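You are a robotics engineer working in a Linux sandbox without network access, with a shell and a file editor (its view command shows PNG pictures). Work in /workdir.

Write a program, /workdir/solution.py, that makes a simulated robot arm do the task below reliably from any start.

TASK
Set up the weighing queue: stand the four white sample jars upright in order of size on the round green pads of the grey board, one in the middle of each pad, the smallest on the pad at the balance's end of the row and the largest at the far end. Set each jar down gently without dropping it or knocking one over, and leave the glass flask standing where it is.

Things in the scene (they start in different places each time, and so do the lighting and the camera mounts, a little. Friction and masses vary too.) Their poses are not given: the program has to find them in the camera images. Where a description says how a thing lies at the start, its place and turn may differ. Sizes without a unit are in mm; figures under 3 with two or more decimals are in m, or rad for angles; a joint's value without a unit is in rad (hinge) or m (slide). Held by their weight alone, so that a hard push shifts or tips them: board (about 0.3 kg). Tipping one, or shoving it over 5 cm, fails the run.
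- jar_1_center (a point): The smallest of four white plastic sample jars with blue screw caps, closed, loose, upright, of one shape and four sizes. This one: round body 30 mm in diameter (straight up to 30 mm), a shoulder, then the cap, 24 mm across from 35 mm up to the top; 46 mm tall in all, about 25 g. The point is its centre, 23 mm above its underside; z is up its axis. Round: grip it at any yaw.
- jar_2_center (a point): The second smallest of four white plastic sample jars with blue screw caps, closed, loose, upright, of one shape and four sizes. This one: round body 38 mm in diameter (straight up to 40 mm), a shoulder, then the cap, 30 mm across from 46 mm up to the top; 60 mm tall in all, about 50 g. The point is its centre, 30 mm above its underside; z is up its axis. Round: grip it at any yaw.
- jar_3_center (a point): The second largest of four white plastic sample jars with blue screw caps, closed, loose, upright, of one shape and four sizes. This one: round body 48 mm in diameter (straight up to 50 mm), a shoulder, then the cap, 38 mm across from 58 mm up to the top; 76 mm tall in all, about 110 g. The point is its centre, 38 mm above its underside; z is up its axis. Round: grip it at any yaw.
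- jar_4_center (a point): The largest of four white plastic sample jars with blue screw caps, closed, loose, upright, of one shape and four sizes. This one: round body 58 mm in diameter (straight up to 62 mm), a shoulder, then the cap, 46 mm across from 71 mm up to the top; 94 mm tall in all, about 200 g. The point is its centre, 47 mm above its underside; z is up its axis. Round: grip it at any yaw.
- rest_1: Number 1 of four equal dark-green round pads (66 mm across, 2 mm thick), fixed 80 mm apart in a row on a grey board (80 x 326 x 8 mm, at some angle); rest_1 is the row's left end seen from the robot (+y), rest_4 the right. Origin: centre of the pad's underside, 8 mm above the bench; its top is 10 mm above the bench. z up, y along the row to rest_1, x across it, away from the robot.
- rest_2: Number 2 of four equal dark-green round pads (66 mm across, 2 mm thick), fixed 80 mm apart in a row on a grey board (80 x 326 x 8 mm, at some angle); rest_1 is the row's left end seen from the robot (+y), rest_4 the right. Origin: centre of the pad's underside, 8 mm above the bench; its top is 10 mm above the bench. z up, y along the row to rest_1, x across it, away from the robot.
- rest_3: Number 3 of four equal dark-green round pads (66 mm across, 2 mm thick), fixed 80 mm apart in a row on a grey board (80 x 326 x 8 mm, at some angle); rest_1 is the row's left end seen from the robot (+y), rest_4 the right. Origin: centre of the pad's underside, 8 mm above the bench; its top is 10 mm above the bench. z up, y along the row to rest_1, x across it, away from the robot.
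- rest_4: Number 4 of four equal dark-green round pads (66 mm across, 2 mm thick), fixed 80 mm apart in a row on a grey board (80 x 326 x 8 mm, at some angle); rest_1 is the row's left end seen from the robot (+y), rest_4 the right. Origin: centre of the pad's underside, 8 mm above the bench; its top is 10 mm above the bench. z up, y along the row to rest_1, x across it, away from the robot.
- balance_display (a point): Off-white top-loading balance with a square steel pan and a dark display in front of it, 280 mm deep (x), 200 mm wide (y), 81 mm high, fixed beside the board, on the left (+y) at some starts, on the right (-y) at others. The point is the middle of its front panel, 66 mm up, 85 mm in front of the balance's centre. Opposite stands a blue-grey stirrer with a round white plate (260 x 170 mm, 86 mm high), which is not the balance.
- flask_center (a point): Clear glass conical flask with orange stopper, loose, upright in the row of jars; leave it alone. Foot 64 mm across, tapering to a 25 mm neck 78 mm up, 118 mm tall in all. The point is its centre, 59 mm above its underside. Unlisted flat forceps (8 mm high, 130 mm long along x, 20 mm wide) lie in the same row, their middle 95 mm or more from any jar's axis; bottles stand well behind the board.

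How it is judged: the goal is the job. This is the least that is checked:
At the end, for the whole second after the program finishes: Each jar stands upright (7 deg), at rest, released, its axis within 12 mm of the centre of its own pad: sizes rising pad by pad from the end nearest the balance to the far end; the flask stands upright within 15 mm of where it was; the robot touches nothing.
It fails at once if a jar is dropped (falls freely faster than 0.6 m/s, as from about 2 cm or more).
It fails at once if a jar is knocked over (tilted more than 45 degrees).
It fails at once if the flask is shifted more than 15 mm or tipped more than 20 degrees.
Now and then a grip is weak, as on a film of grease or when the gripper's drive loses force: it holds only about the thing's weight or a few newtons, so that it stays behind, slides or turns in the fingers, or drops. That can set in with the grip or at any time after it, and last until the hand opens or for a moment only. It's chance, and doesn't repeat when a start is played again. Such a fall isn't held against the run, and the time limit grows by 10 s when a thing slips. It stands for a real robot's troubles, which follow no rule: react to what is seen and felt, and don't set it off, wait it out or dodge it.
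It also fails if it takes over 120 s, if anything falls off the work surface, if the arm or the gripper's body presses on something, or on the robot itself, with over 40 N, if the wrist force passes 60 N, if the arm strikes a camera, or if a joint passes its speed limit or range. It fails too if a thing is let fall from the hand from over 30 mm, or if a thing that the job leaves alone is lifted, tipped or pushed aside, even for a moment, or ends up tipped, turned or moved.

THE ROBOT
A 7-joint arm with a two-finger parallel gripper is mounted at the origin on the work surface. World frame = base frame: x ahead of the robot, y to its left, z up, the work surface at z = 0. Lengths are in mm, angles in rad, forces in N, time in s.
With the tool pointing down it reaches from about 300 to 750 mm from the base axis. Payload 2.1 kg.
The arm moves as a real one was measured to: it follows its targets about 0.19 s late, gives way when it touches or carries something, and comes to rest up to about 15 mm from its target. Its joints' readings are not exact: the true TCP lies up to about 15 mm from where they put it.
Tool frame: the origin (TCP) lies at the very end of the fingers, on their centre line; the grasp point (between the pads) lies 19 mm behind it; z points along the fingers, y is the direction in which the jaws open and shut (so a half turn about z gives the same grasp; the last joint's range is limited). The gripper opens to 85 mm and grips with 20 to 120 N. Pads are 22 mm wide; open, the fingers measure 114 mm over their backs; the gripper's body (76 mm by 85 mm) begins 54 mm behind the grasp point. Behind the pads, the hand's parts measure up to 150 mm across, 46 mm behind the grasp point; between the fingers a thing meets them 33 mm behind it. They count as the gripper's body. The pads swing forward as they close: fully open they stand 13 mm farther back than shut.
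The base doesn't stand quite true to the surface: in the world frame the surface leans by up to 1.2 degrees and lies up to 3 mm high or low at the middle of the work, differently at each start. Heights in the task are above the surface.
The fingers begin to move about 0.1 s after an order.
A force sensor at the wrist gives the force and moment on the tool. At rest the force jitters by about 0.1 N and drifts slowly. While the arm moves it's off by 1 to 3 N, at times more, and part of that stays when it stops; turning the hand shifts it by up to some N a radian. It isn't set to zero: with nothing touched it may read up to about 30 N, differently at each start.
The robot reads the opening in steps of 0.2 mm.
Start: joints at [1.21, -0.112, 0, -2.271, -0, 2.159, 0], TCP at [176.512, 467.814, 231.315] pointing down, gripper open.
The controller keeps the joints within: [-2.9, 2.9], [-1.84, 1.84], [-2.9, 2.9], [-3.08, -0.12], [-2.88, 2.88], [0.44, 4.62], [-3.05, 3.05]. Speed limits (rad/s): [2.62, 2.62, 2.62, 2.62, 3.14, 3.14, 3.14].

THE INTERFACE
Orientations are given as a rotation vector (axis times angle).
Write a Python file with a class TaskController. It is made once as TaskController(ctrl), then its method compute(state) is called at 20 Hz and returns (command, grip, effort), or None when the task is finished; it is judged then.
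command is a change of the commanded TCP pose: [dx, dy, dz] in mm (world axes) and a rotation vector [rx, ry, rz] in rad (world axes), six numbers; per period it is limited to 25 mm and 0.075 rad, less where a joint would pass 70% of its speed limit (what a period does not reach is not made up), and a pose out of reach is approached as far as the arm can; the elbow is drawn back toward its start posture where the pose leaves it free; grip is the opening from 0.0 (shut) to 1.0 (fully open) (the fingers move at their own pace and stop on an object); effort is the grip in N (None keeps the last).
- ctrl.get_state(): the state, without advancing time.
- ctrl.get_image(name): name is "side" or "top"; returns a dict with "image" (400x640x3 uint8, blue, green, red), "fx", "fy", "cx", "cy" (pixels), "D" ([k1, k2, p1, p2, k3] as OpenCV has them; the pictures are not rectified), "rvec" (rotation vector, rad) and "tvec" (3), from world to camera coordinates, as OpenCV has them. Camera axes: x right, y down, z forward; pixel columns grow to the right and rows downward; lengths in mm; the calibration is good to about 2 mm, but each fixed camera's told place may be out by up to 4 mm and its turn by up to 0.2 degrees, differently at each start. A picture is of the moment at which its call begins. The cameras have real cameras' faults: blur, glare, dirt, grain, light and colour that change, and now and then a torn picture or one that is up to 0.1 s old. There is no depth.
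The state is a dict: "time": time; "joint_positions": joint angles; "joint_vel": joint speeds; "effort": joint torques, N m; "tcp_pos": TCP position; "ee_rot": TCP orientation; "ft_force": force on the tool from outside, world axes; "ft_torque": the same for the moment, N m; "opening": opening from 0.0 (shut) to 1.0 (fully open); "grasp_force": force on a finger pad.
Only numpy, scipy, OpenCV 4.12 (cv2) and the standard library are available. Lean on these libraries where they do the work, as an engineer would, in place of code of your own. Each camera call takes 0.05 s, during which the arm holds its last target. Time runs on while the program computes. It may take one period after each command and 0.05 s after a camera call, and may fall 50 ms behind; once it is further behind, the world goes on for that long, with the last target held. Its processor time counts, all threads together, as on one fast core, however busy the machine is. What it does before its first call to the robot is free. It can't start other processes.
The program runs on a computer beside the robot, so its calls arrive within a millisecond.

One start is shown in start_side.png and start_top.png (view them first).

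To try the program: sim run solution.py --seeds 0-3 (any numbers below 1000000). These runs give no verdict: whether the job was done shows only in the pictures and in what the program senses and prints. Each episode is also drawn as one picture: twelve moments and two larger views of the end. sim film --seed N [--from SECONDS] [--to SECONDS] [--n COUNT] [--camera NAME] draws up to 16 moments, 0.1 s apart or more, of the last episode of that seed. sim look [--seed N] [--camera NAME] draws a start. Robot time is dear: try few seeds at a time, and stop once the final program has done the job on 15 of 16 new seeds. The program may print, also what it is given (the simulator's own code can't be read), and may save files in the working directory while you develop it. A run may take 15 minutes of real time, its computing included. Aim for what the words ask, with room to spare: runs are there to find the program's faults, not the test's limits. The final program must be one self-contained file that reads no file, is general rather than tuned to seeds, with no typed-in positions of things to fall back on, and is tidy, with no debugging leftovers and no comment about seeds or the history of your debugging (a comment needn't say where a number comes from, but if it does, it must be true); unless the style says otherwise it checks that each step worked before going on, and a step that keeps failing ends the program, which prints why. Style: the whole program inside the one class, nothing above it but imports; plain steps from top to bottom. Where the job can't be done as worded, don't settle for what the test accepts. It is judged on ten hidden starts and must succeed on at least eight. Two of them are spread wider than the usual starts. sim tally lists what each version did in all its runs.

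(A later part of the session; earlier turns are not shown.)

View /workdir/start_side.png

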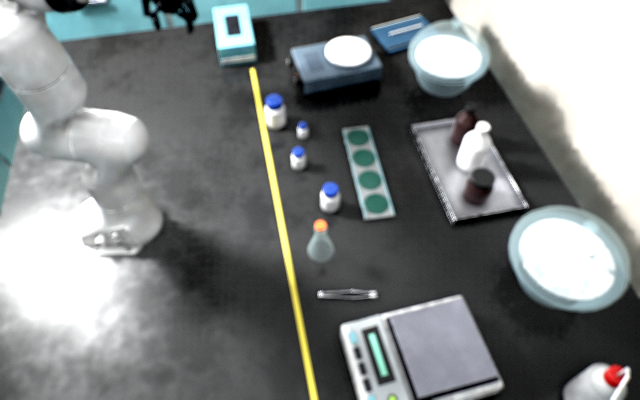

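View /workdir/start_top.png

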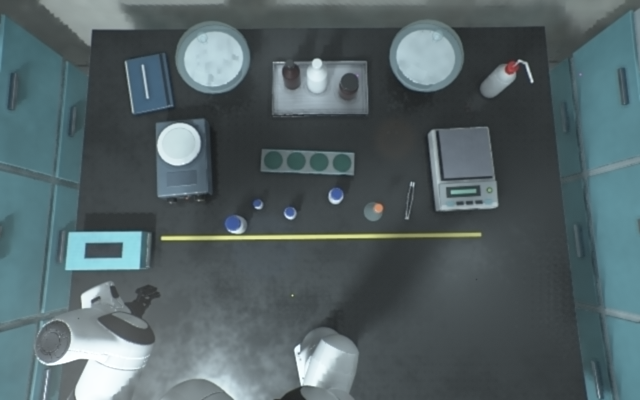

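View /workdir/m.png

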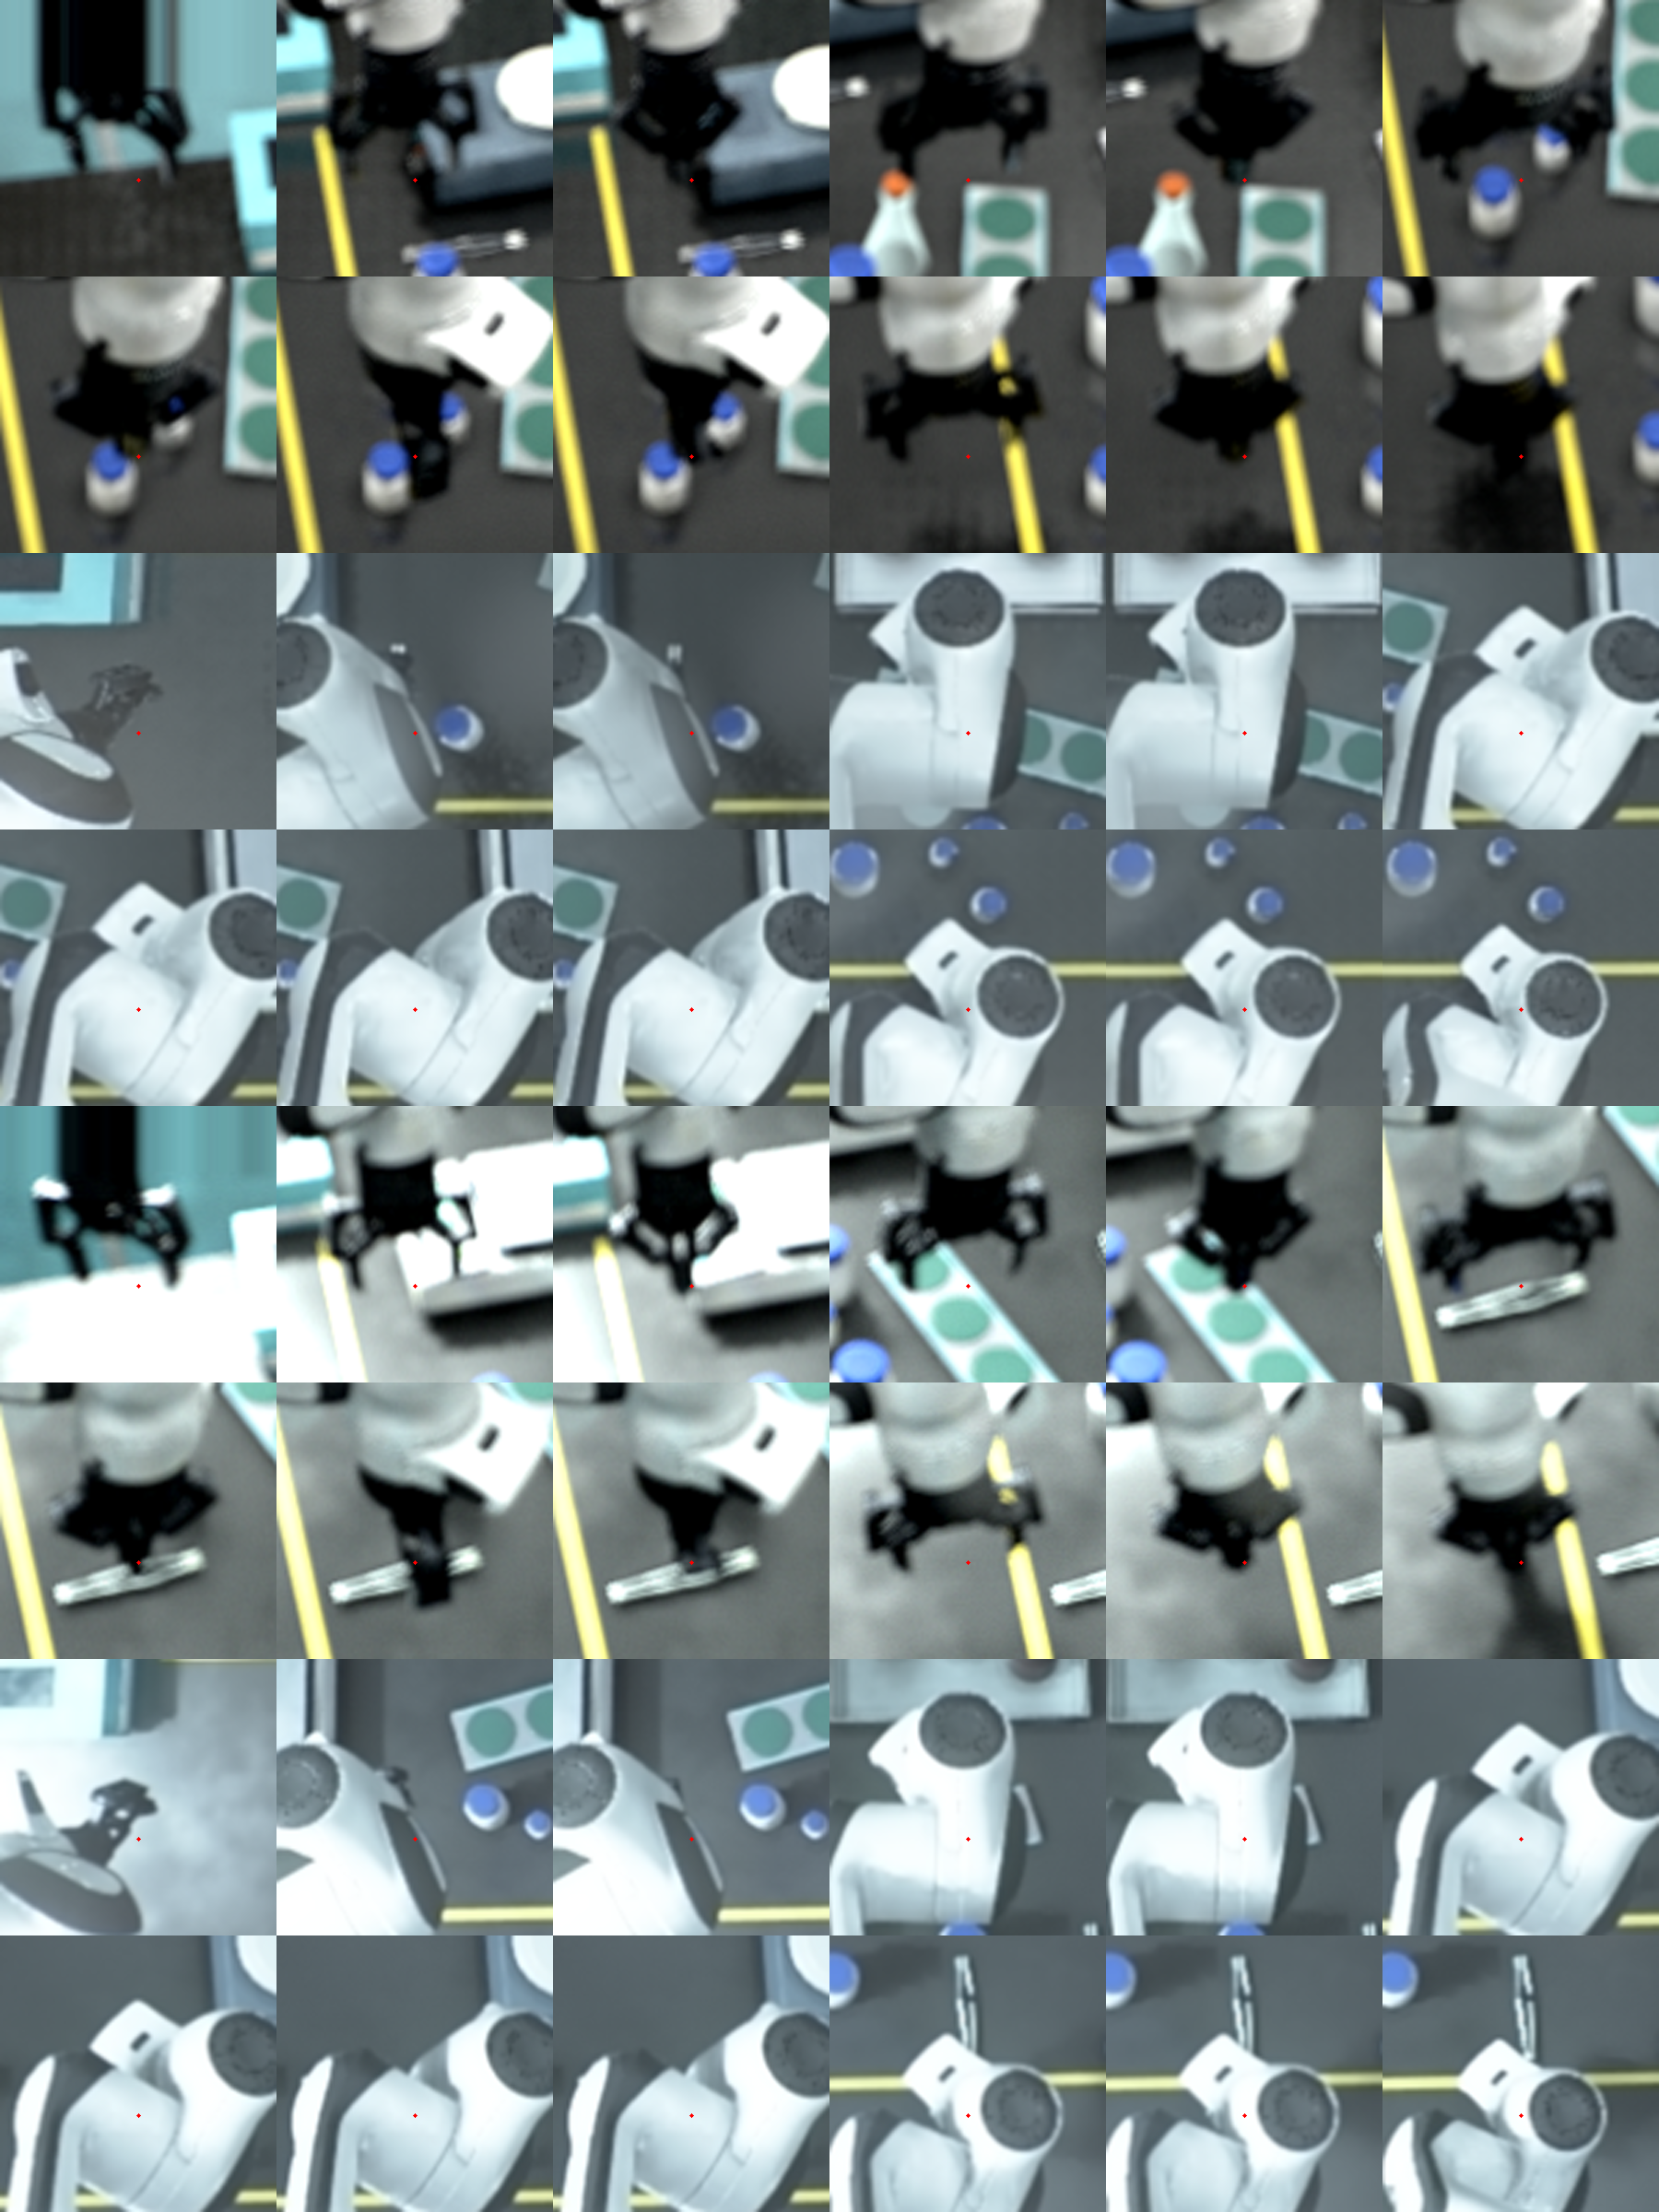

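```bash
cd /workdir; cat > v3.py <<'E'
import pickle,glob,cv2,numpy as np
D=[pickle.load(open(f,'rb')) for f in sorted(glob.glob('data/cap_*'))]
X,Y=np.meshgrid(np.arange(800,300,-2.),np.arange(650,-650,-2.),indexing='ij')
T=[]
for d in [D[i] for i in (0,1,3,5,9,11)]:
    c=d['top'][0];K=np.array([[c['fx'],0,c['cx']],[0,c['fy'],c['cy']],[0,0,1]])
    u=cv2.projectPoints(np.stack([X,Y,X*0+70],-1).reshape(-1,3),c['rvec'],c['tvec'],K,c['D'])[0].reshape(*X.shape,2).astype('f4')
    I=cv2.remap(np.median([x['image'] for x in d['top']],0).astype('u1'),u,None,cv2.INTER_CUBIC)
    I=cv2.resize(I,None,fx=1.5,fy=1.5);I[::75,::3]=(0,0,255);I[::3,37::75]=(0,0,255);T.append(I)
cv2.imwrite('m.png',np.vstack([np.hstack(T[i:i+2]) for i in (0,2,4)]))
E
python3 v3.py
```

View /workdir/m.png

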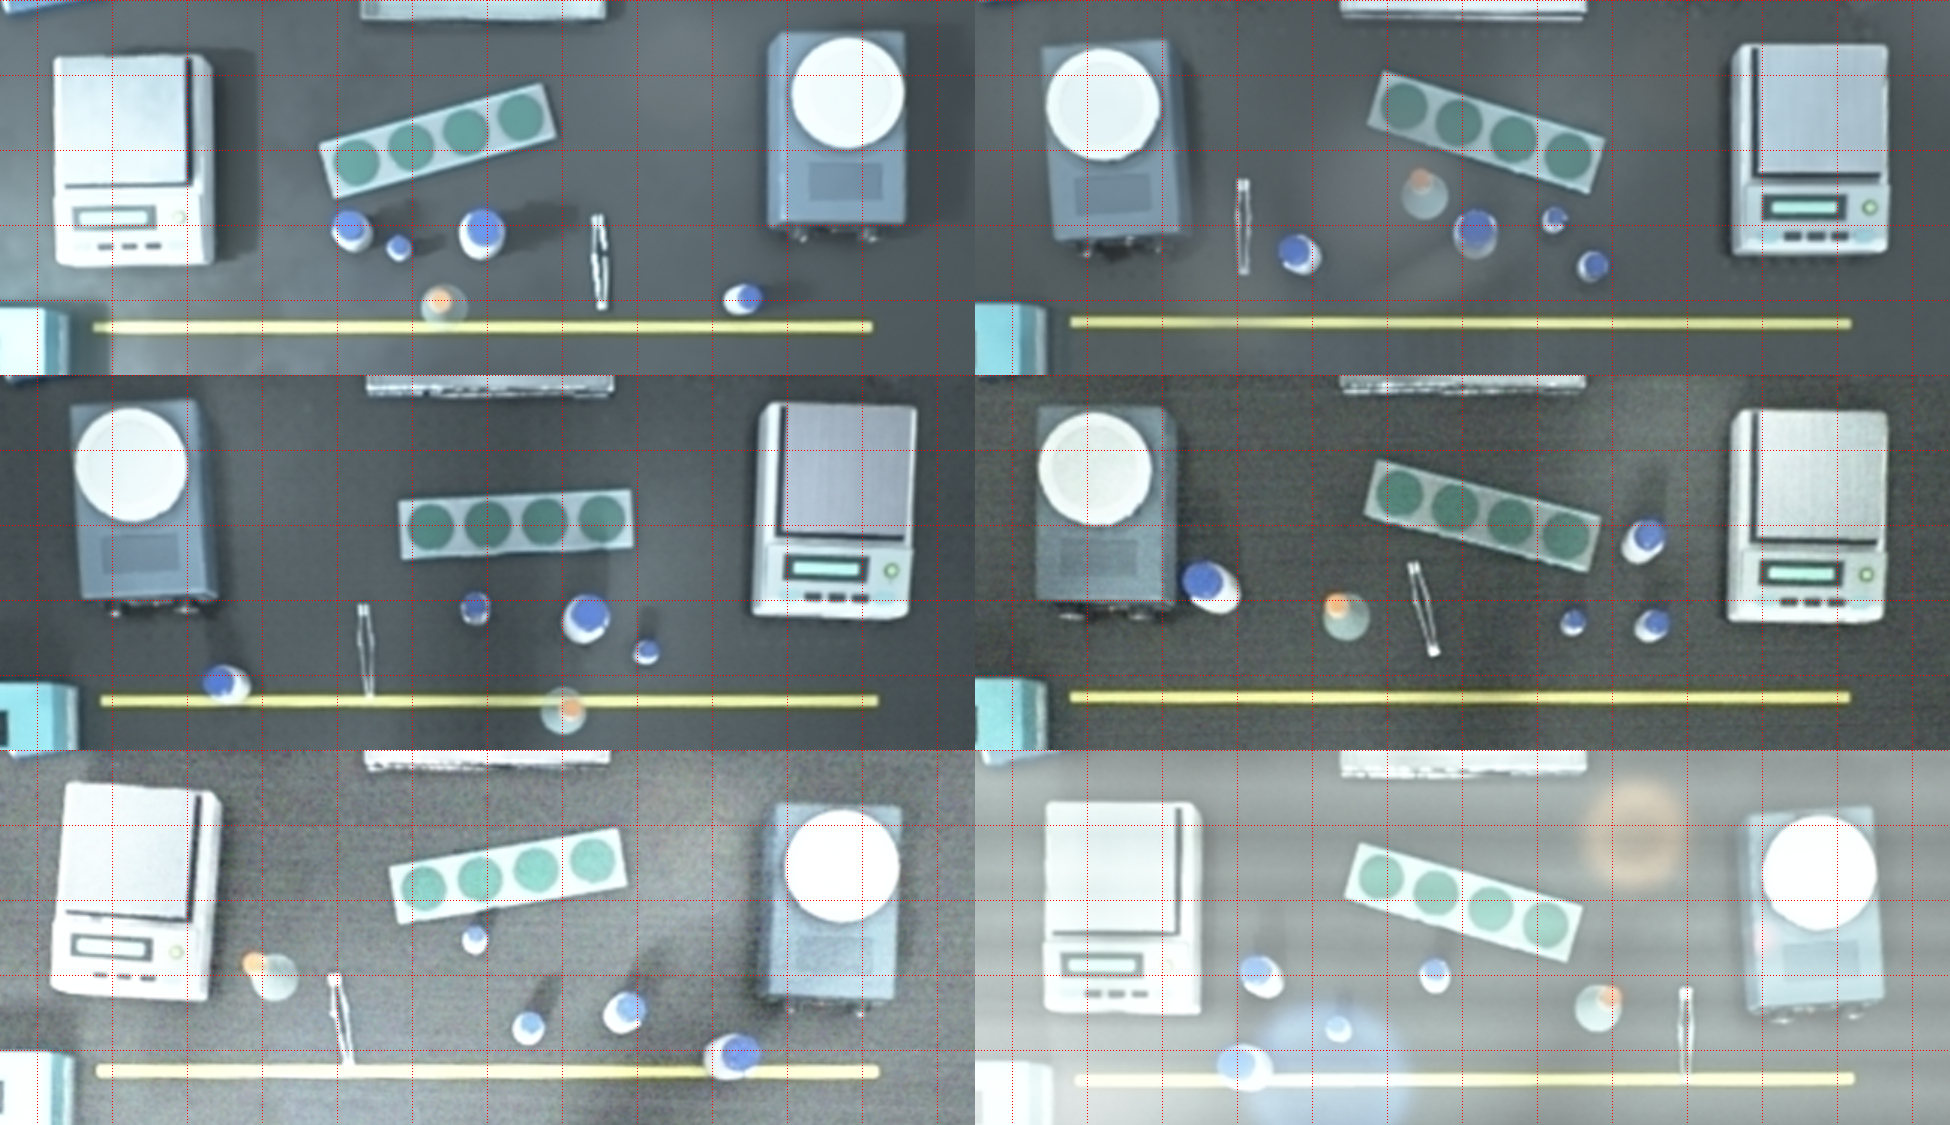

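```bash
cd /workdir; cat > vis.txt <<'E'
    # ------------------------------------------------------------------ cameras

    def photo(self, name, frames=5):
        """The median of a few frames (against grain, flicker and torn pictures), with its calibration."""
        shots = [self.ctrl.get_image(name) for _ in range(frames)]
        cam = dict(shots[0])
        cam["image"] = np.sort([s["image"] for s in shots], axis=0)[frames // 2].astype(np.float32)
        cam["K"] = np.array([[cam["fx"], 0, cam["cx"]], [0, cam["fy"], cam["cy"]], [0, 0, 1]])
        cam["R"] = cv2.Rodrigues(cam["rvec"])[0]
        cam["eye"] = -cam["R"].T @ cam["tvec"]
        return cam

    @staticmethod
    def project(cam, points):
        """Pixels of world points."""
        points = np.asarray(points, float)
        pixels = cv2.projectPoints(points.reshape(-1, 3), cam["rvec"], cam["tvec"], cam["K"], cam["D"])[0]
        return pixels.reshape(points.shape[:-1] + (2,))

    @staticmethod
    def back_project(cam, pixel, z):
        """The point at height z that is seen at a pixel."""
        ray = cam["R"].T @ np.append(cv2.undistortPoints(np.array([[pixel]], float), cam["K"], cam["D"]), 1)
        return cam["eye"] + ray * (z - cam["eye"][2]) / ray[2]

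    def outline(self, cam, xy, radius, z_low, z_high):
        """Outline in the picture of an upright cylinder."""
        turn = np.linspace(0, 2 * np.pi, 20, endpoint=False)
        rims = [[xy[0] + radius * np.cos(a), xy[1] + radius * np.sin(a), z] for z in (z_low, z_high) for a in turn]
        return cv2.convexHull(self.project(cam, rims).astype(np.float32))

    def plan_view(self, cam, picture, z, xs, ys):
        """The picture laid onto the level at height z: rows along xs, columns along ys."""
        x, y = np.meshgrid(xs, ys, indexing="ij")
        pixels = self.project(cam, np.stack([x, y, np.full_like(x, z)], -1)).astype(np.float32)
        return cv2.remap(picture, pixels, None, cv2.INTER_LINEAR, borderMode=cv2.BORDER_REPLICATE)

    def spots(self, cam, colour, z, count):
        """The strongest small spots of a colour within the arm's reach: (pixel, area, strength) of each."""
        level = cv2.GaussianBlur(cam["image"] @ np.float32(colour), (0, 0), 0.8)
        around = cv2.medianBlur(np.clip(level + 128, 0, 255).astype(np.uint8), 35)
        level -= around.astype(np.float32) - 128
        rows, cols = np.nonzero((level == cv2.dilate(level, np.ones((7, 7)))) & (level > 8))
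        taken = np.zeros(level.shape, bool)
        found = []
        for i in np.argsort(-level[rows, cols]):
            row, col = rows[i], cols[i]
            x, y, _ = self.back_project(cam, (col, row), z)
            inside = 16 <= row < level.shape[0] - 16 and 16 <= col < level.shape[1] - 16
            if taken[row, col] or not inside or x < 250 or abs(y) > 480 or np.hypot(x, y) > 780:
                continue
            window = np.s_[row - 16:row + 17, col - 16:col + 17]
            share = level[window] / level[row, col]
            labels = cv2.connectedComponents((share > 0.5).astype(np.uint8), connectivity=4)[1]
            spot = cv2.dilate((labels == labels[16, 16]).astype(np.uint8), np.ones((3, 3))) > 0
            overlaps = (taken[window] & (labels == labels[16, 16])).any()
            taken[window] |= spot
            if overlaps:
                continue
            m = cv2.moments(np.clip((share - 0.3) / 0.35, 0, 1) * spot)
            centre = np.array([col - 16 + m["m10"] / m["m00"], row - 16 + m["m01"] / m["m00"]])
            found.append((centre, m["m00"], float(level[row, col])))
            if len(found) == count:
                break
        return found

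    # ------------------------------------------------------------------ finding things

    @staticmethod
    def to_world(pose, local):
        """Plan coordinates of points given in the frame of a pose (x, y, angle)."""
        c, s = np.cos(pose[2]), np.sin(pose[2])
        return np.asarray(local) @ np.array([[c, s], [-s, c]]) + pose[:2]

    def pad_pattern(self, x, y):
        """1 on a pad and 0 off it, with soft edges, in the board's frame."""
        distance = np.min([np.hypot(x, y - pad_y) for _, pad_y in self.PADS], axis=0)
        return 0.5 - 0.5 * np.tanh((distance - self.PAD_RADIUS) / 3)

    def search(self, cam, picture, z, pattern, half_size, angles, xs, ys):
        """Best match of a pattern(x, y) in the plan view: its score and pose."""
        step = xs[1] - xs[0]
        view = self.plan_view(cam, picture, z, xs, ys)
        nx, ny = (int(h / step) for h in half_size)
        grid = np.stack(np.mgrid[-nx:nx + 1, -ny:ny + 1], -1) * step
        best = (-1.0, None)
        for angle in angles:
            local = self.to_world(np.array([0, 0, -angle]), grid)
            template = pattern(local[..., 0], local[..., 1]).astype(np.float32)
            _, score, _, (col, row) = cv2.minMaxLoc(cv2.matchTemplate(view, template, cv2.TM_CCOEFF_NORMED))
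            if score > best[0]:
                best = (score, np.array([xs[row + nx], ys[col + ny], angle]))
        return best

    def fit_board(self, cam, pose, z, jars):
        """Pixels of the four pad centres, from the board pose that best explains the green seen around the jars."""
        green = cv2.GaussianBlur(cam["image"] @ np.float32(self.GREEN), (0, 0), 0.7)
        local = np.stack(np.mgrid[-45:46:3, -168:169:3], -1).reshape(-1, 2).astype(float)
        hidden = np.zeros(green.shape, np.float32)
        for k, xy in enumerate(jars):
            shape = self.outline(cam, xy, self.BODY[k] / 2 + 4, z - 5, z + self.HEIGHT[k])
            cv2.fillConvexPoly(hidden, shape.round().astype(np.int32), 1)
        pixels = self.project(cam, np.c_[self.to_world(pose, local), np.full(len(local), z)]).astype(np.float32)
        seen = cv2.remap(hidden, pixels[None], None, cv2.INTER_NEAREST)[0] == 0
        values = cv2.remap(green, pixels[None], None, cv2.INTER_LINEAR)[0][seen]
        local = local[seen]

        def misfit(p):
            x, y = self.to_world(np.array([0, 0, -p[2] / 100]), local - p[:2]).T
            board = (0.5 - 0.5 * np.tanh((abs(x) - 40) / 3)) * (0.5 - 0.5 * np.tanh((abs(y) - 163) / 3))
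            model = np.c_[self.pad_pattern(x, y), board, np.ones(len(x))]
            return model @ np.linalg.lstsq(model, values, rcond=None)[0] - values

        p = least_squares(misfit, np.zeros(3), xtol=1e-3, max_nfev=20).x
        pads = self.to_world(pose, self.to_world(p * [1, 1, 0.01], self.PADS))
        return self.project(cam, np.c_[pads, np.full(4, z)])

    def match_caps(self, top, side):
        """For each jar, smallest first, its cap's pixel from the top and from the side (None if hidden there)."""
        above = self.spots(top, self.BLUE, 60, 8)
        beside = self.spots(side, self.BLUE, 60, 8)
        if len(above) < 4:
            raise RuntimeError("fewer than four blue caps are in sight")
        cost = np.zeros((4, len(above)))
        partner = {}
        for k in range(4):
            for i, (pixel, area, strength) in enumerate(above):
                point = self.back_project(top, pixel, self.CAP_MIDDLE[k])
                point = self.back_project(top, pixel, self.CAP_MIDDLE[k] + self.bench(point))
                rims = point[2] + np.array([-0.5, 0.5]) * (self.HEIGHT[k] - self.CAP_START[k])
                full_top, full_side = (cv2.contourArea(self.outline(c, point, self.CAP[k] / 2, *rims))
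                                       for c in (top, side))
                expected = self.project(side, point)
                side_cost, partner[k, i] = 16, None
                for side_pixel, side_area, side_strength in beside:
                    c = (np.sum((side_pixel - expected) ** 2) / 16 + (np.log(side_area / full_side) / 0.3) ** 2
                         + (np.log(side_strength / beside[0][2]) / 0.5) ** 2)
                    if c < side_cost:
                        side_cost, partner[k, i] = c, side_pixel
                cost[k, i] = (side_cost + (np.log(area / full_top) / 0.3) ** 2
                              + (np.log(strength / above[0][2]) / 0.5) ** 2)
        jars, chosen = linear_sum_assignment(cost)
        self.dbg = (cost[jars, chosen], [above[i][2] for i in chosen], [a[2] for i, a in enumerate(above) if i not in chosen], np.sort(cost,1)[:,1])
        if cost[jars, chosen].max() > 26:
            raise RuntimeError("the blue spots in sight are not the caps of four standing jars")
        return [(above[i][0], partner[k, i]) for k, i in zip(jars, chosen)]

    def find_flask(self, top, side):
        """Place of the flask: the orange spot from above that the side camera confirms best."""
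        beside = self.spots(side, self.ORANGE, self.STOPPER_MIDDLE, 4)
        best, place = 0, None
        for pixel, _, strength in self.spots(top, self.ORANGE, self.STOPPER_MIDDLE, 4):
            point = self.back_project(top, pixel, self.STOPPER_MIDDLE)
            point = self.back_project(top, pixel, self.STOPPER_MIDDLE + self.bench(point))
            expected = self.project(side, point)
            score = strength + max([s for p, _, s in beside if np.linalg.norm(p - expected) < 10], default=0)
            if score > best:
                best, place = score, point[:2]
        if best < 30:
            raise RuntimeError("the flask's stopper is not in sight")
        return place

    def find_instruments(self, top):
        """Poses of the balance and of the stirrer, which stand on opposite sides of the board."""
        def box(x, y, depth, width):
            return (abs(x) < depth / 2) & (abs(y) < width / 2)

        def balance(x, y):
            display = box(x + 80, y - 22, 34, 110) & ~box(x + 80, y - 22, 16, 90)
            return 1.0 * (box(x, y, 280, 200) & ~display)

        def stirrer(x, y):
            return 0.25 * box(x, y, 260, 170) + 0.75 * (np.hypot(x - 48, y) < 74)

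        grey = top["image"].mean(axis=2)
        xs = self.board[0] + np.arange(-260.0, 260, 5)
        options = []
        for sign in (1, -1):
            matches = [self.search(top, grey, 70, pattern, (165, 125), np.arange(-0.15, 0.16, 0.05), xs,
                                   np.sort(s * np.arange(200.0, 700, 5)))
                       for pattern, s in ((balance, sign), (stirrer, -sign))]
            options.append((matches[0][0] + matches[1][0], matches[0][1], matches[1][1]))
        options.sort(key=lambda option: -option[0])
        self.dbg2 = [o[0] for o in options]
        if options[0][0] - options[1][0] < 0.1:
            raise RuntimeError("the balance cannot be told from the stirrer")
        return options[0][1:]

    def bench(self, xy):
        """Height of the bench, which leans a little, at a place."""
        return self.plane[0] + self.plane[1] * (xy[0] - 500) + self.plane[2] * xy[1]

    def survey(self, first):
        """Locate the jars, the board and the flask; the first time also the bench's lean and the instruments."""
        top, side = self.photo("top"), self.photo("side")
        if first:
            green = top["image"] @ np.float32(self.GREEN)
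            score, self.board = self.search(top, green, self.PAD_TOP, self.pad_pattern, (120, 170),
                                            np.arange(-0.7, 0.71, 0.05),
                                            np.arange(300.0, 860, 4), np.arange(-400.0, 400, 4))
            self.dbg3 = score
            if score < 0.4:
                raise RuntimeError("the row of green pads is not in sight")
        caps = self.match_caps(top, side)
        rough = np.array([self.back_project(top, pixel, h)[:2] for (pixel, _), h in zip(caps, self.CAP_MIDDLE)])
        pad_z = self.bench(self.board) + self.PAD_TOP
        pads = [self.fit_board(cam, self.board, pad_z, rough) for cam in (top, side)]
        on_board = [self.over_board(xy) for xy in rough]
        cap_heights = self.CAP_MIDDLE + self.PAD_TOP * np.array(on_board)

        def misfit(p):
            """Pixel errors for: 4 jars (x, y), the board's pose, the bench's plane, the top picture's shift."""
            xy = np.vstack([p[:8].reshape(4, 2), self.to_world(p[8:11], self.PADS)])
            z = p[11] + p[12] * (xy[:, 0] - 500) + p[13] * xy[:, 1] + np.r_[cap_heights, [self.PAD_TOP] * 4]
            in_top, in_side = (self.project(cam, np.c_[xy, z]) for cam in (top, side))
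            errors = [in_top + p[14:] - np.vstack([[c[0] for c in caps], pads[0]]), in_side[4:] - pads[1]]
            errors += [in_side[k] - caps[k][1] for k in range(4) if caps[k][1] is not None]
            prior = (p[11:] - np.r_[self.plane, self.top_shift]) / [3, 0.012, 0.012, 2, 2]
            return np.concatenate([e.ravel() / 0.4 for e in errors] + [prior * (1 if first else 100)])

        start = np.r_[rough.ravel(), self.board, self.plane, self.top_shift]
        fit = least_squares(misfit, start, loss="soft_l1", x_scale="jac", ftol=1e-4, max_nfev=40)
        self.dbg4 = fit.fun[:-5] * 0.4
        self.jars, self.board = fit.x[:8].reshape(4, 2), fit.x[8:11]
        self.side = side
        if first:
            self.plane, self.top_shift = fit.x[11:14], fit.x[14:]
            self.flask = self.find_flask(top, side)
            self.balance, self.stirrer = self.find_instruments(top)

    def over_board(self, xy, margin=0):
        """Whether a place lies over the board, or within a margin of it."""
        x, y = self.to_world(np.array([0, 0, -self.board[2]]), xy - self.board[:2])
        return abs(x) < 40 + margin and abs(y) < 163 + margin
E
cat > head.txt <<'E'
import cv2
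import numpy as np
from scipy.optimize import least_squares, linear_sum_assignment
from scipy.spatial.transform import Rotation


class TaskController:
    # The jars, smallest first (mm).
    BODY = np.array([30.0, 38, 48, 58])
    BODY_END = np.array([30.0, 40, 50, 62])
    CAP = np.array([24.0, 30, 38, 46])
    CAP_START = np.array([35.0, 46, 58, 71])
    HEIGHT = np.array([46.0, 60, 76, 94])
    CAP_MIDDLE = (CAP_START + HEIGHT) / 2
    STOPPER_MIDDLE = 110.0

    # The pads in the board's frame, left end first.
    PADS = np.array([[0.0, 120], [0, 40], [0, -40], [0, -120]])
    PAD_RADIUS = 33.0
    PAD_TOP = 10.0

    # Weights on (blue, green, red) that bring out a colour.
    BLUE = (1, -0.6, -0.4)
    GREEN = (-0.6, 1, -0.4)
    ORANGE = (0, -1, 1)

E
cat > tv.py <<'E'
import pickle,glob,cv2,numpy as np,time,sys
np.set_printoptions(precision=1,suppress=True,linewidth=220)
exec(open('head.txt').read()+open('vis.txt').read())
class C:
    def __init__(s,d): s.d=d;s.i=0
    def get_image(s,n): s.i+=1; return s.d[n][s.i%5]
T=[]
for f in sorted(glob.glob('data/cap_*')):
    d=pickle.load(open(f,'rb'));t=TaskController();t.ctrl=C(d);t.plane=np.zeros(3);t.top_shift=np.zeros(2)
    t0=time.process_time();t.survey(True);t1=time.process_time()
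    print(f[-10:],'%.2fs'%(t1-t0),'board %.2f'%t.dbg3,t.board*[1,1,57.3],'plane',t.plane*[1,57.3,57.3],t.top_shift,'bal',np.array(t.dbg2)*100,t.balance,t.stirrer,'flask',t.flask)
    print('   ',t.jars.ravel(),*[np.array(x) for x in t.dbg]);print('   ',t.dbg4)
    j=t.jars.copy();b=t.board.copy();t.survey(False);print('    again',time.process_time()-t1,(t.jars-j).ravel(),t.board-b)
E
python3 tv.py
```

```text
156170.pkl 2.61s board 0.83 [634.   60.2  15.2] plane [ 0.8 -1.8 -0.7] [-2.9  1. ] bal [171.  125.6] [589. 480.   0.] [ 629. -475.   -0.] flask [398.   60.4]
    [ 480.6  111.9  408.1 -361.9  505.6  174.1  499.1   -2. ] [1.6 0.4 9.8 1.8] [67.4 82.4 86.3 93.6] [24.  23.3 14.2 12.1] [ 5.7  3.9  7.8 18.7]
    [-0.2  0.2 -0.1  0.1  0.7 -0.1 -0.8  0.1  0.2 -0.2  0.1 -0.1  0.  -0.  -0.   0.1 -0.   0.2 -0.1  0.  -0.1 -0.1 -0.1 -0.3  0.2  0.2  0.   0.  -0.2 -1.2  0.1  0.6]
    again 0.5264250729999995 [-0. -0. -0. -0. -0. -0. -0. -0.] [-0.1  0.  -0. ]
158292.pkl 1.28s board 0.86 [636.8 -30.1 -16.9] plane [ 1.1 -1.2  0.6] [ 0.7 -1.8] bal [177.1 114.8] [ 601.8 -465.     0.1] [611.8 475.    0.1] flask [555.5  54.2]
    [ 510.4 -124.   444.9 -177.1  460.2  226.6  487.1  -13.9] [1.7 0.7 0.7 1.2] [49.5 64.3 75.  64.9] [15.7 14.5 13.7 11.4] [6.7 5.2 5.2 6.4]
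    [ 0.  -0.2 -0.  -0.  -0.1 -0.1 -0.3  0.6  0.   0.3  0.1  0.1  0.1 -0.1  0.1 -0.3  0.2 -0.1  0.1 -0.1 -0.1 -0.1 -0.2 -0.1 -0.1  0.  -0.   0.  -0.   0.1  0.4  0.2]
    again 0.6068385900000006 [-0.  0. -0.  0. -0.  0. -0.  0.] [-0.7  0.2 -0. ]
192489.pkl 1.09s board 0.84 [643.2  45.5  -7.4] plane [-0.  -0.6  1. ] [0.9 0.2] bal [171.7 101.3] [588.2 470.   -0. ] [ 598.2 -465.    -0.1] flask [474.6 -62.7]
    [ 392.4 -240.6  541.1   98.1  360.7 -322.3  420.2  230.8] [2.3 0.4 0.6 0.6] [54.7 74.2 79.1 88.1] [24.5 20.7 17.5 16.3] [6.2 4.6 3.8 8.5]
    [-0.3  0.  -0.4  0.   0.9 -0.1 -0.2  0.4  0.   0.   0.1 -0.   0.1 -0.1  0.1 -0.1 -0.  -0.5 -0.  -0.3 -0.1  0.  -0.1  0.3  0.   0.2  0.1  0.4 -0.1 -0.3  0.4  0.2]
    again 0.5217804790000002 [ 0.  0.  0.  0. -0. -0. -0.  0.] [-0.  0. -0.]
193744.pkl 0.90s board 0.83 [618.4 -40.3   3. ] plane [ 0.9 -0.4 -0.3] [-0.3 -0.2] bal [173.6 107.6] [ 618.4 -465.    -0. ] [633.4 470.    0.1] flask [ 355.  -107.6]
    [ 436.8 -220.2  495.5   16.5  392.8  359.6  479.6 -132.8] [1.3 1.2 1.7 0.4] [61.4 64.7 93.7 87.1] [20.9 17.9 15.9 12.4] [ 5.4  1.4  3.9 11.6]
    [ 0.   0.1 -0.1 -0.1  0.1 -0.2 -0.4  0.2  0.1 -0.   0.1 -0.   0.1  0.   0.1  0.  -0.   0.1 -0.  -0.  -0.  -0.1 -0.  -0.2  0.1 -0.  -0.   0.2 -0.2 -0.1  0.2  0.3]
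    again 0.4977478420000008 [-0. -0. -0. -0. -0. -0. -0. -0.] [-0.1 -0.  -0. ]
194773.pkl 1.01s board 0.85 [644.8   3.7 -13.9] plane [ 1.8 -1.   0.2] [ 1.  -0.1] bal [173.6 109.8] [609.8 455.   -0. ] [ 614.8 -480.     0. ] flask [481.  265.5]
    [ 478.8  -45.3  575.5  295.1  483.   177.6  507.  -117.8] [3.5 0.6 1.1 0.7] [51.1 77.4 90.  84.3] [17.1 15.6  9.8  9.8] [4.6 3.3 4.9 8.8]
    [-0.2 -0.1 -0.3  0.2  0.1  0.5 -0.5 -0.   0.1  0.1  0.1 -0.1  0.2 -0.2  0.2 -0.3  0.  -0.1 -0.1 -0.1 -0.1 -0.1 -0.2 -0.2 -0.1  0.2  0.3  0.3  0.3 -0.2  0.   0.4]
    again 0.47616743100000036 [0. 0. 0. 0. 0. 0. 0. 0.] [ 0. -0.  0.]
194862.pkl 0.87s board 0.89 [628.  -24.3 -14.1] plane [ 1.1 -0.5  0.5] [ 1.2 -0.4] bal [175.8 120.1] [ 613. -460.   -0.] [628. 490.   0.] flask [489.7 164.4]
    [ 477.4 -149.4  472.6 -258.6  588.4 -244.8  520.2  346.8] [1.1 0.3 0.5 0.9] [58.8 74.1 73.6 86. ] [11.9 10.8  8.2] [6.3 5.6 3.8 6.2]
    [ 0.1  0.  -0.1 -0.1 -0.3 -0.2 -0.4  0.3  0.1  0.1  0.1  0.   0.1 -0.1  0.2 -0.2  0.1 -0.3  0.  -0.2 -0.1 -0.1 -0.1  0.   0.  -0.1 -0.1  0.1 -0.1  0.3  0.5  0.5]
    again 0.47168163199999924 [-0.  0. -0.  0.  0.  0. -0.  0.] [ 0.  0. -0.]
213498.pkl 1.11s board 0.92 [636.4 -18.7  -4.1] plane [ 2.3 -1.7 -0. ] [1.5 0.7] bal [177.7 121.5] [ 611.4 -460.     0. ] [601.4 475.    0.1] flask [491.4 285. ]
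    [ 537.7 -256.6  423.3  -83.3  393.2  276.3  453.8    0.8] [1.3 0.7 1.4 0.6] [62.5 77.2 86.7 90.4] [16.6 15.8 10.3  9.3] [6.6 3.6 5.4 8.9]
    [-0.3  0.4 -0.   0.2 -0.  -0.4 -0.2 -0.1  0.2 -0.3  0.1 -0.1  0.1  0.   0.   0.2 -0.2  0.1 -0.1 -0.   0.  -0.2  0.1 -0.3  0.3  0.1  0.1  0.  -0.3  0.1 -0.   0.2]
    again 0.5494949170000005 [0. 0. 0. 0. 0. 0. 0. 0.] [ 0.  0. -0.]
218384.pkl 0.95s board 0.75 [634.7  60.3  -9.5] plane [ 1.  -0.8  0.5] [ 1.8 -0.5] bal [176.6 110.8] [594.7 460.    0.1] [ 594.7 -480.     0. ] flask [ 478. -327.]
    [463.1  91.  395.5 272.2 474.3 -30.5 526.1 144.1] [1.6 0.6 0.5 0.5] [57.  78.3 72.5 88.5] [12.6 12.2 11.9 10.2] [5.5 5.7 5.7 5.1]
    [ 0.1  0.  -0.2  0.1  0.  -0.  -0.4 -0.   0.   0.   0.1 -0.   0.1 -0.   0.1 -0.  -0.  -0.2 -0.  -0.1 -0.  -0.  -0.   0.1 -0.  -0.1  0.1  0.2 -0.  -0.   0.   0.5]
    again 0.5287102469999994 [-0.  0. -0.  0. -0.  0. -0.  0.] [-0. -0. -0.]
219443.pkl 1.20s board 0.81 [624.3  61.5   9.8] plane [ 0.8 -0.6 -0.2] [-1.2 -0.8] bal [179.5 122.5] [604.3 455.   -0. ] [ 624.3 -475.     0.1] flask [449.9  79. ]
    [ 531.5  253.3  377.8 -267.8  490.4  -22.2  542.5 -100.6] [1.1 1.4 0.2 0.3] [51.5 51.9 67.9 68.6] [16.2 14.3 11.2 10.9] [2.5 4.3 3.8 6.8]
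    [-0.1  0.1  0.1  0.2 -0.4 -0.1 -0.8 -0.   0.2 -0.   0.2 -0.   0.2 -0.   0.1 -0.  -0.  -0.1 -0.  -0.1 -0.  -0.2 -0.  -0.2  0.1  0.   0.1 -0.1 -0.   0.4  0.   0.6]
    again 0.5364114479999991 [-0. -0. -0. -0. -0. -0. -0. -0.] [-0.1  0.   0. ]
220820.pkl 0.95s board 0.93 [641.8 -25.1  10. ] plane [ 1.7 -2.4  0.1] [ 1.1 -3. ] bal [168.9 120.8] [611.8 475.   -0.1] [ 596.8 -465.    -0.1] flask [512.  304.3]
    [ 551.3   21.1  427.8  -54.6  447.9 -185.8  387.2 -328.7] [3.6 3.5 2.8 2.2] [43.6 51.5 61.7 83.3] [22.3 20.7 12.8 12.5] [8.1 8.9 6.8 7.4]
    [-0.4  0.6 -0.2  0.7 -0.7  0.2  0.3 -0.3  0.3 -0.   0.2 -0.1  0.1 -0.2  0.  -0.3 -0.  -0.2 -0.1 -0.1 -0.1 -0.1 -0.2 -0.   0.4  0.2  0.4  0.1  0.1  0.4 -0.2 -0.1]
    again 0.6331187400000005 [-0.  0. -0.  0. -0. -0. -0.  0.] [-0.2  0.   0. ]
232235.pkl 1.00s board 0.83 [647.  -34.3 -12.2] plane [ 3.6 -2.   0.3] [ 2.4 -0.6] bal [178.5 121. ] [ 602. -465.   -0.] [602.  470.    0.1] flask [418.5  78.7]
    [ 556.3  157.3  385.7  385.5  523.3  -98.   492.3 -234. ] [2.3 3.6 1.  1.4] [63.7 79.8 80.2 85.4] [19.6 19.2 12.8 12.1] [3.2 6.5 8.1 5.4]
    [-0.2  0.  -0.1  0.5 -0.2  0.1 -0.3 -0.1  0.2  0.   0.2 -0.   0.2 -0.1  0.1 -0.2 -0.  -0.  -0.1 -0.1 -0.1 -0.2 -0.2 -0.2  0.   0.3  0.4  0.   0.1  0.1 -0.   0.3]
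    again 0.4703233219999987 [-0.  0. -0.  0. -0.  0. -0.  0.] [-0.1  0.  -0. ]
236139.pkl 0.78s board 0.94 [620.    2.5 -15.9] plane [ 0.9 -2.2  1.4] [1.1 1.1] bal [167.4 117.5] [590. 455.  -0.] [ 590. -475.    0.] flask [ 467.7 -192.6]
    [518.   52.1 514.6 285.9 391.2 307.5 321.5  94.9] [ 7.3  4.2  1.  22.1] [46.9 52.  44.7 15.6] [16.6 13.6 13.  12.9] [18.4  4.2  1.   6.9]
    [-2.7  0.2 -0.5  0.   0.1 -0.6  0.   0.   0.2  0.   0.2  0.   0.2  0.   0.1  0.  -0.  -0.4 -0.  -0.3 -0.  -0.1  0.  -0.   0.2  0.9  0.   1.4 -0.5 -0. ]
    again 0.5098978429999974 [-0. -0. -0.  0. -0.  0. -0.  0.] [-0.1  0.  -0. ]
```

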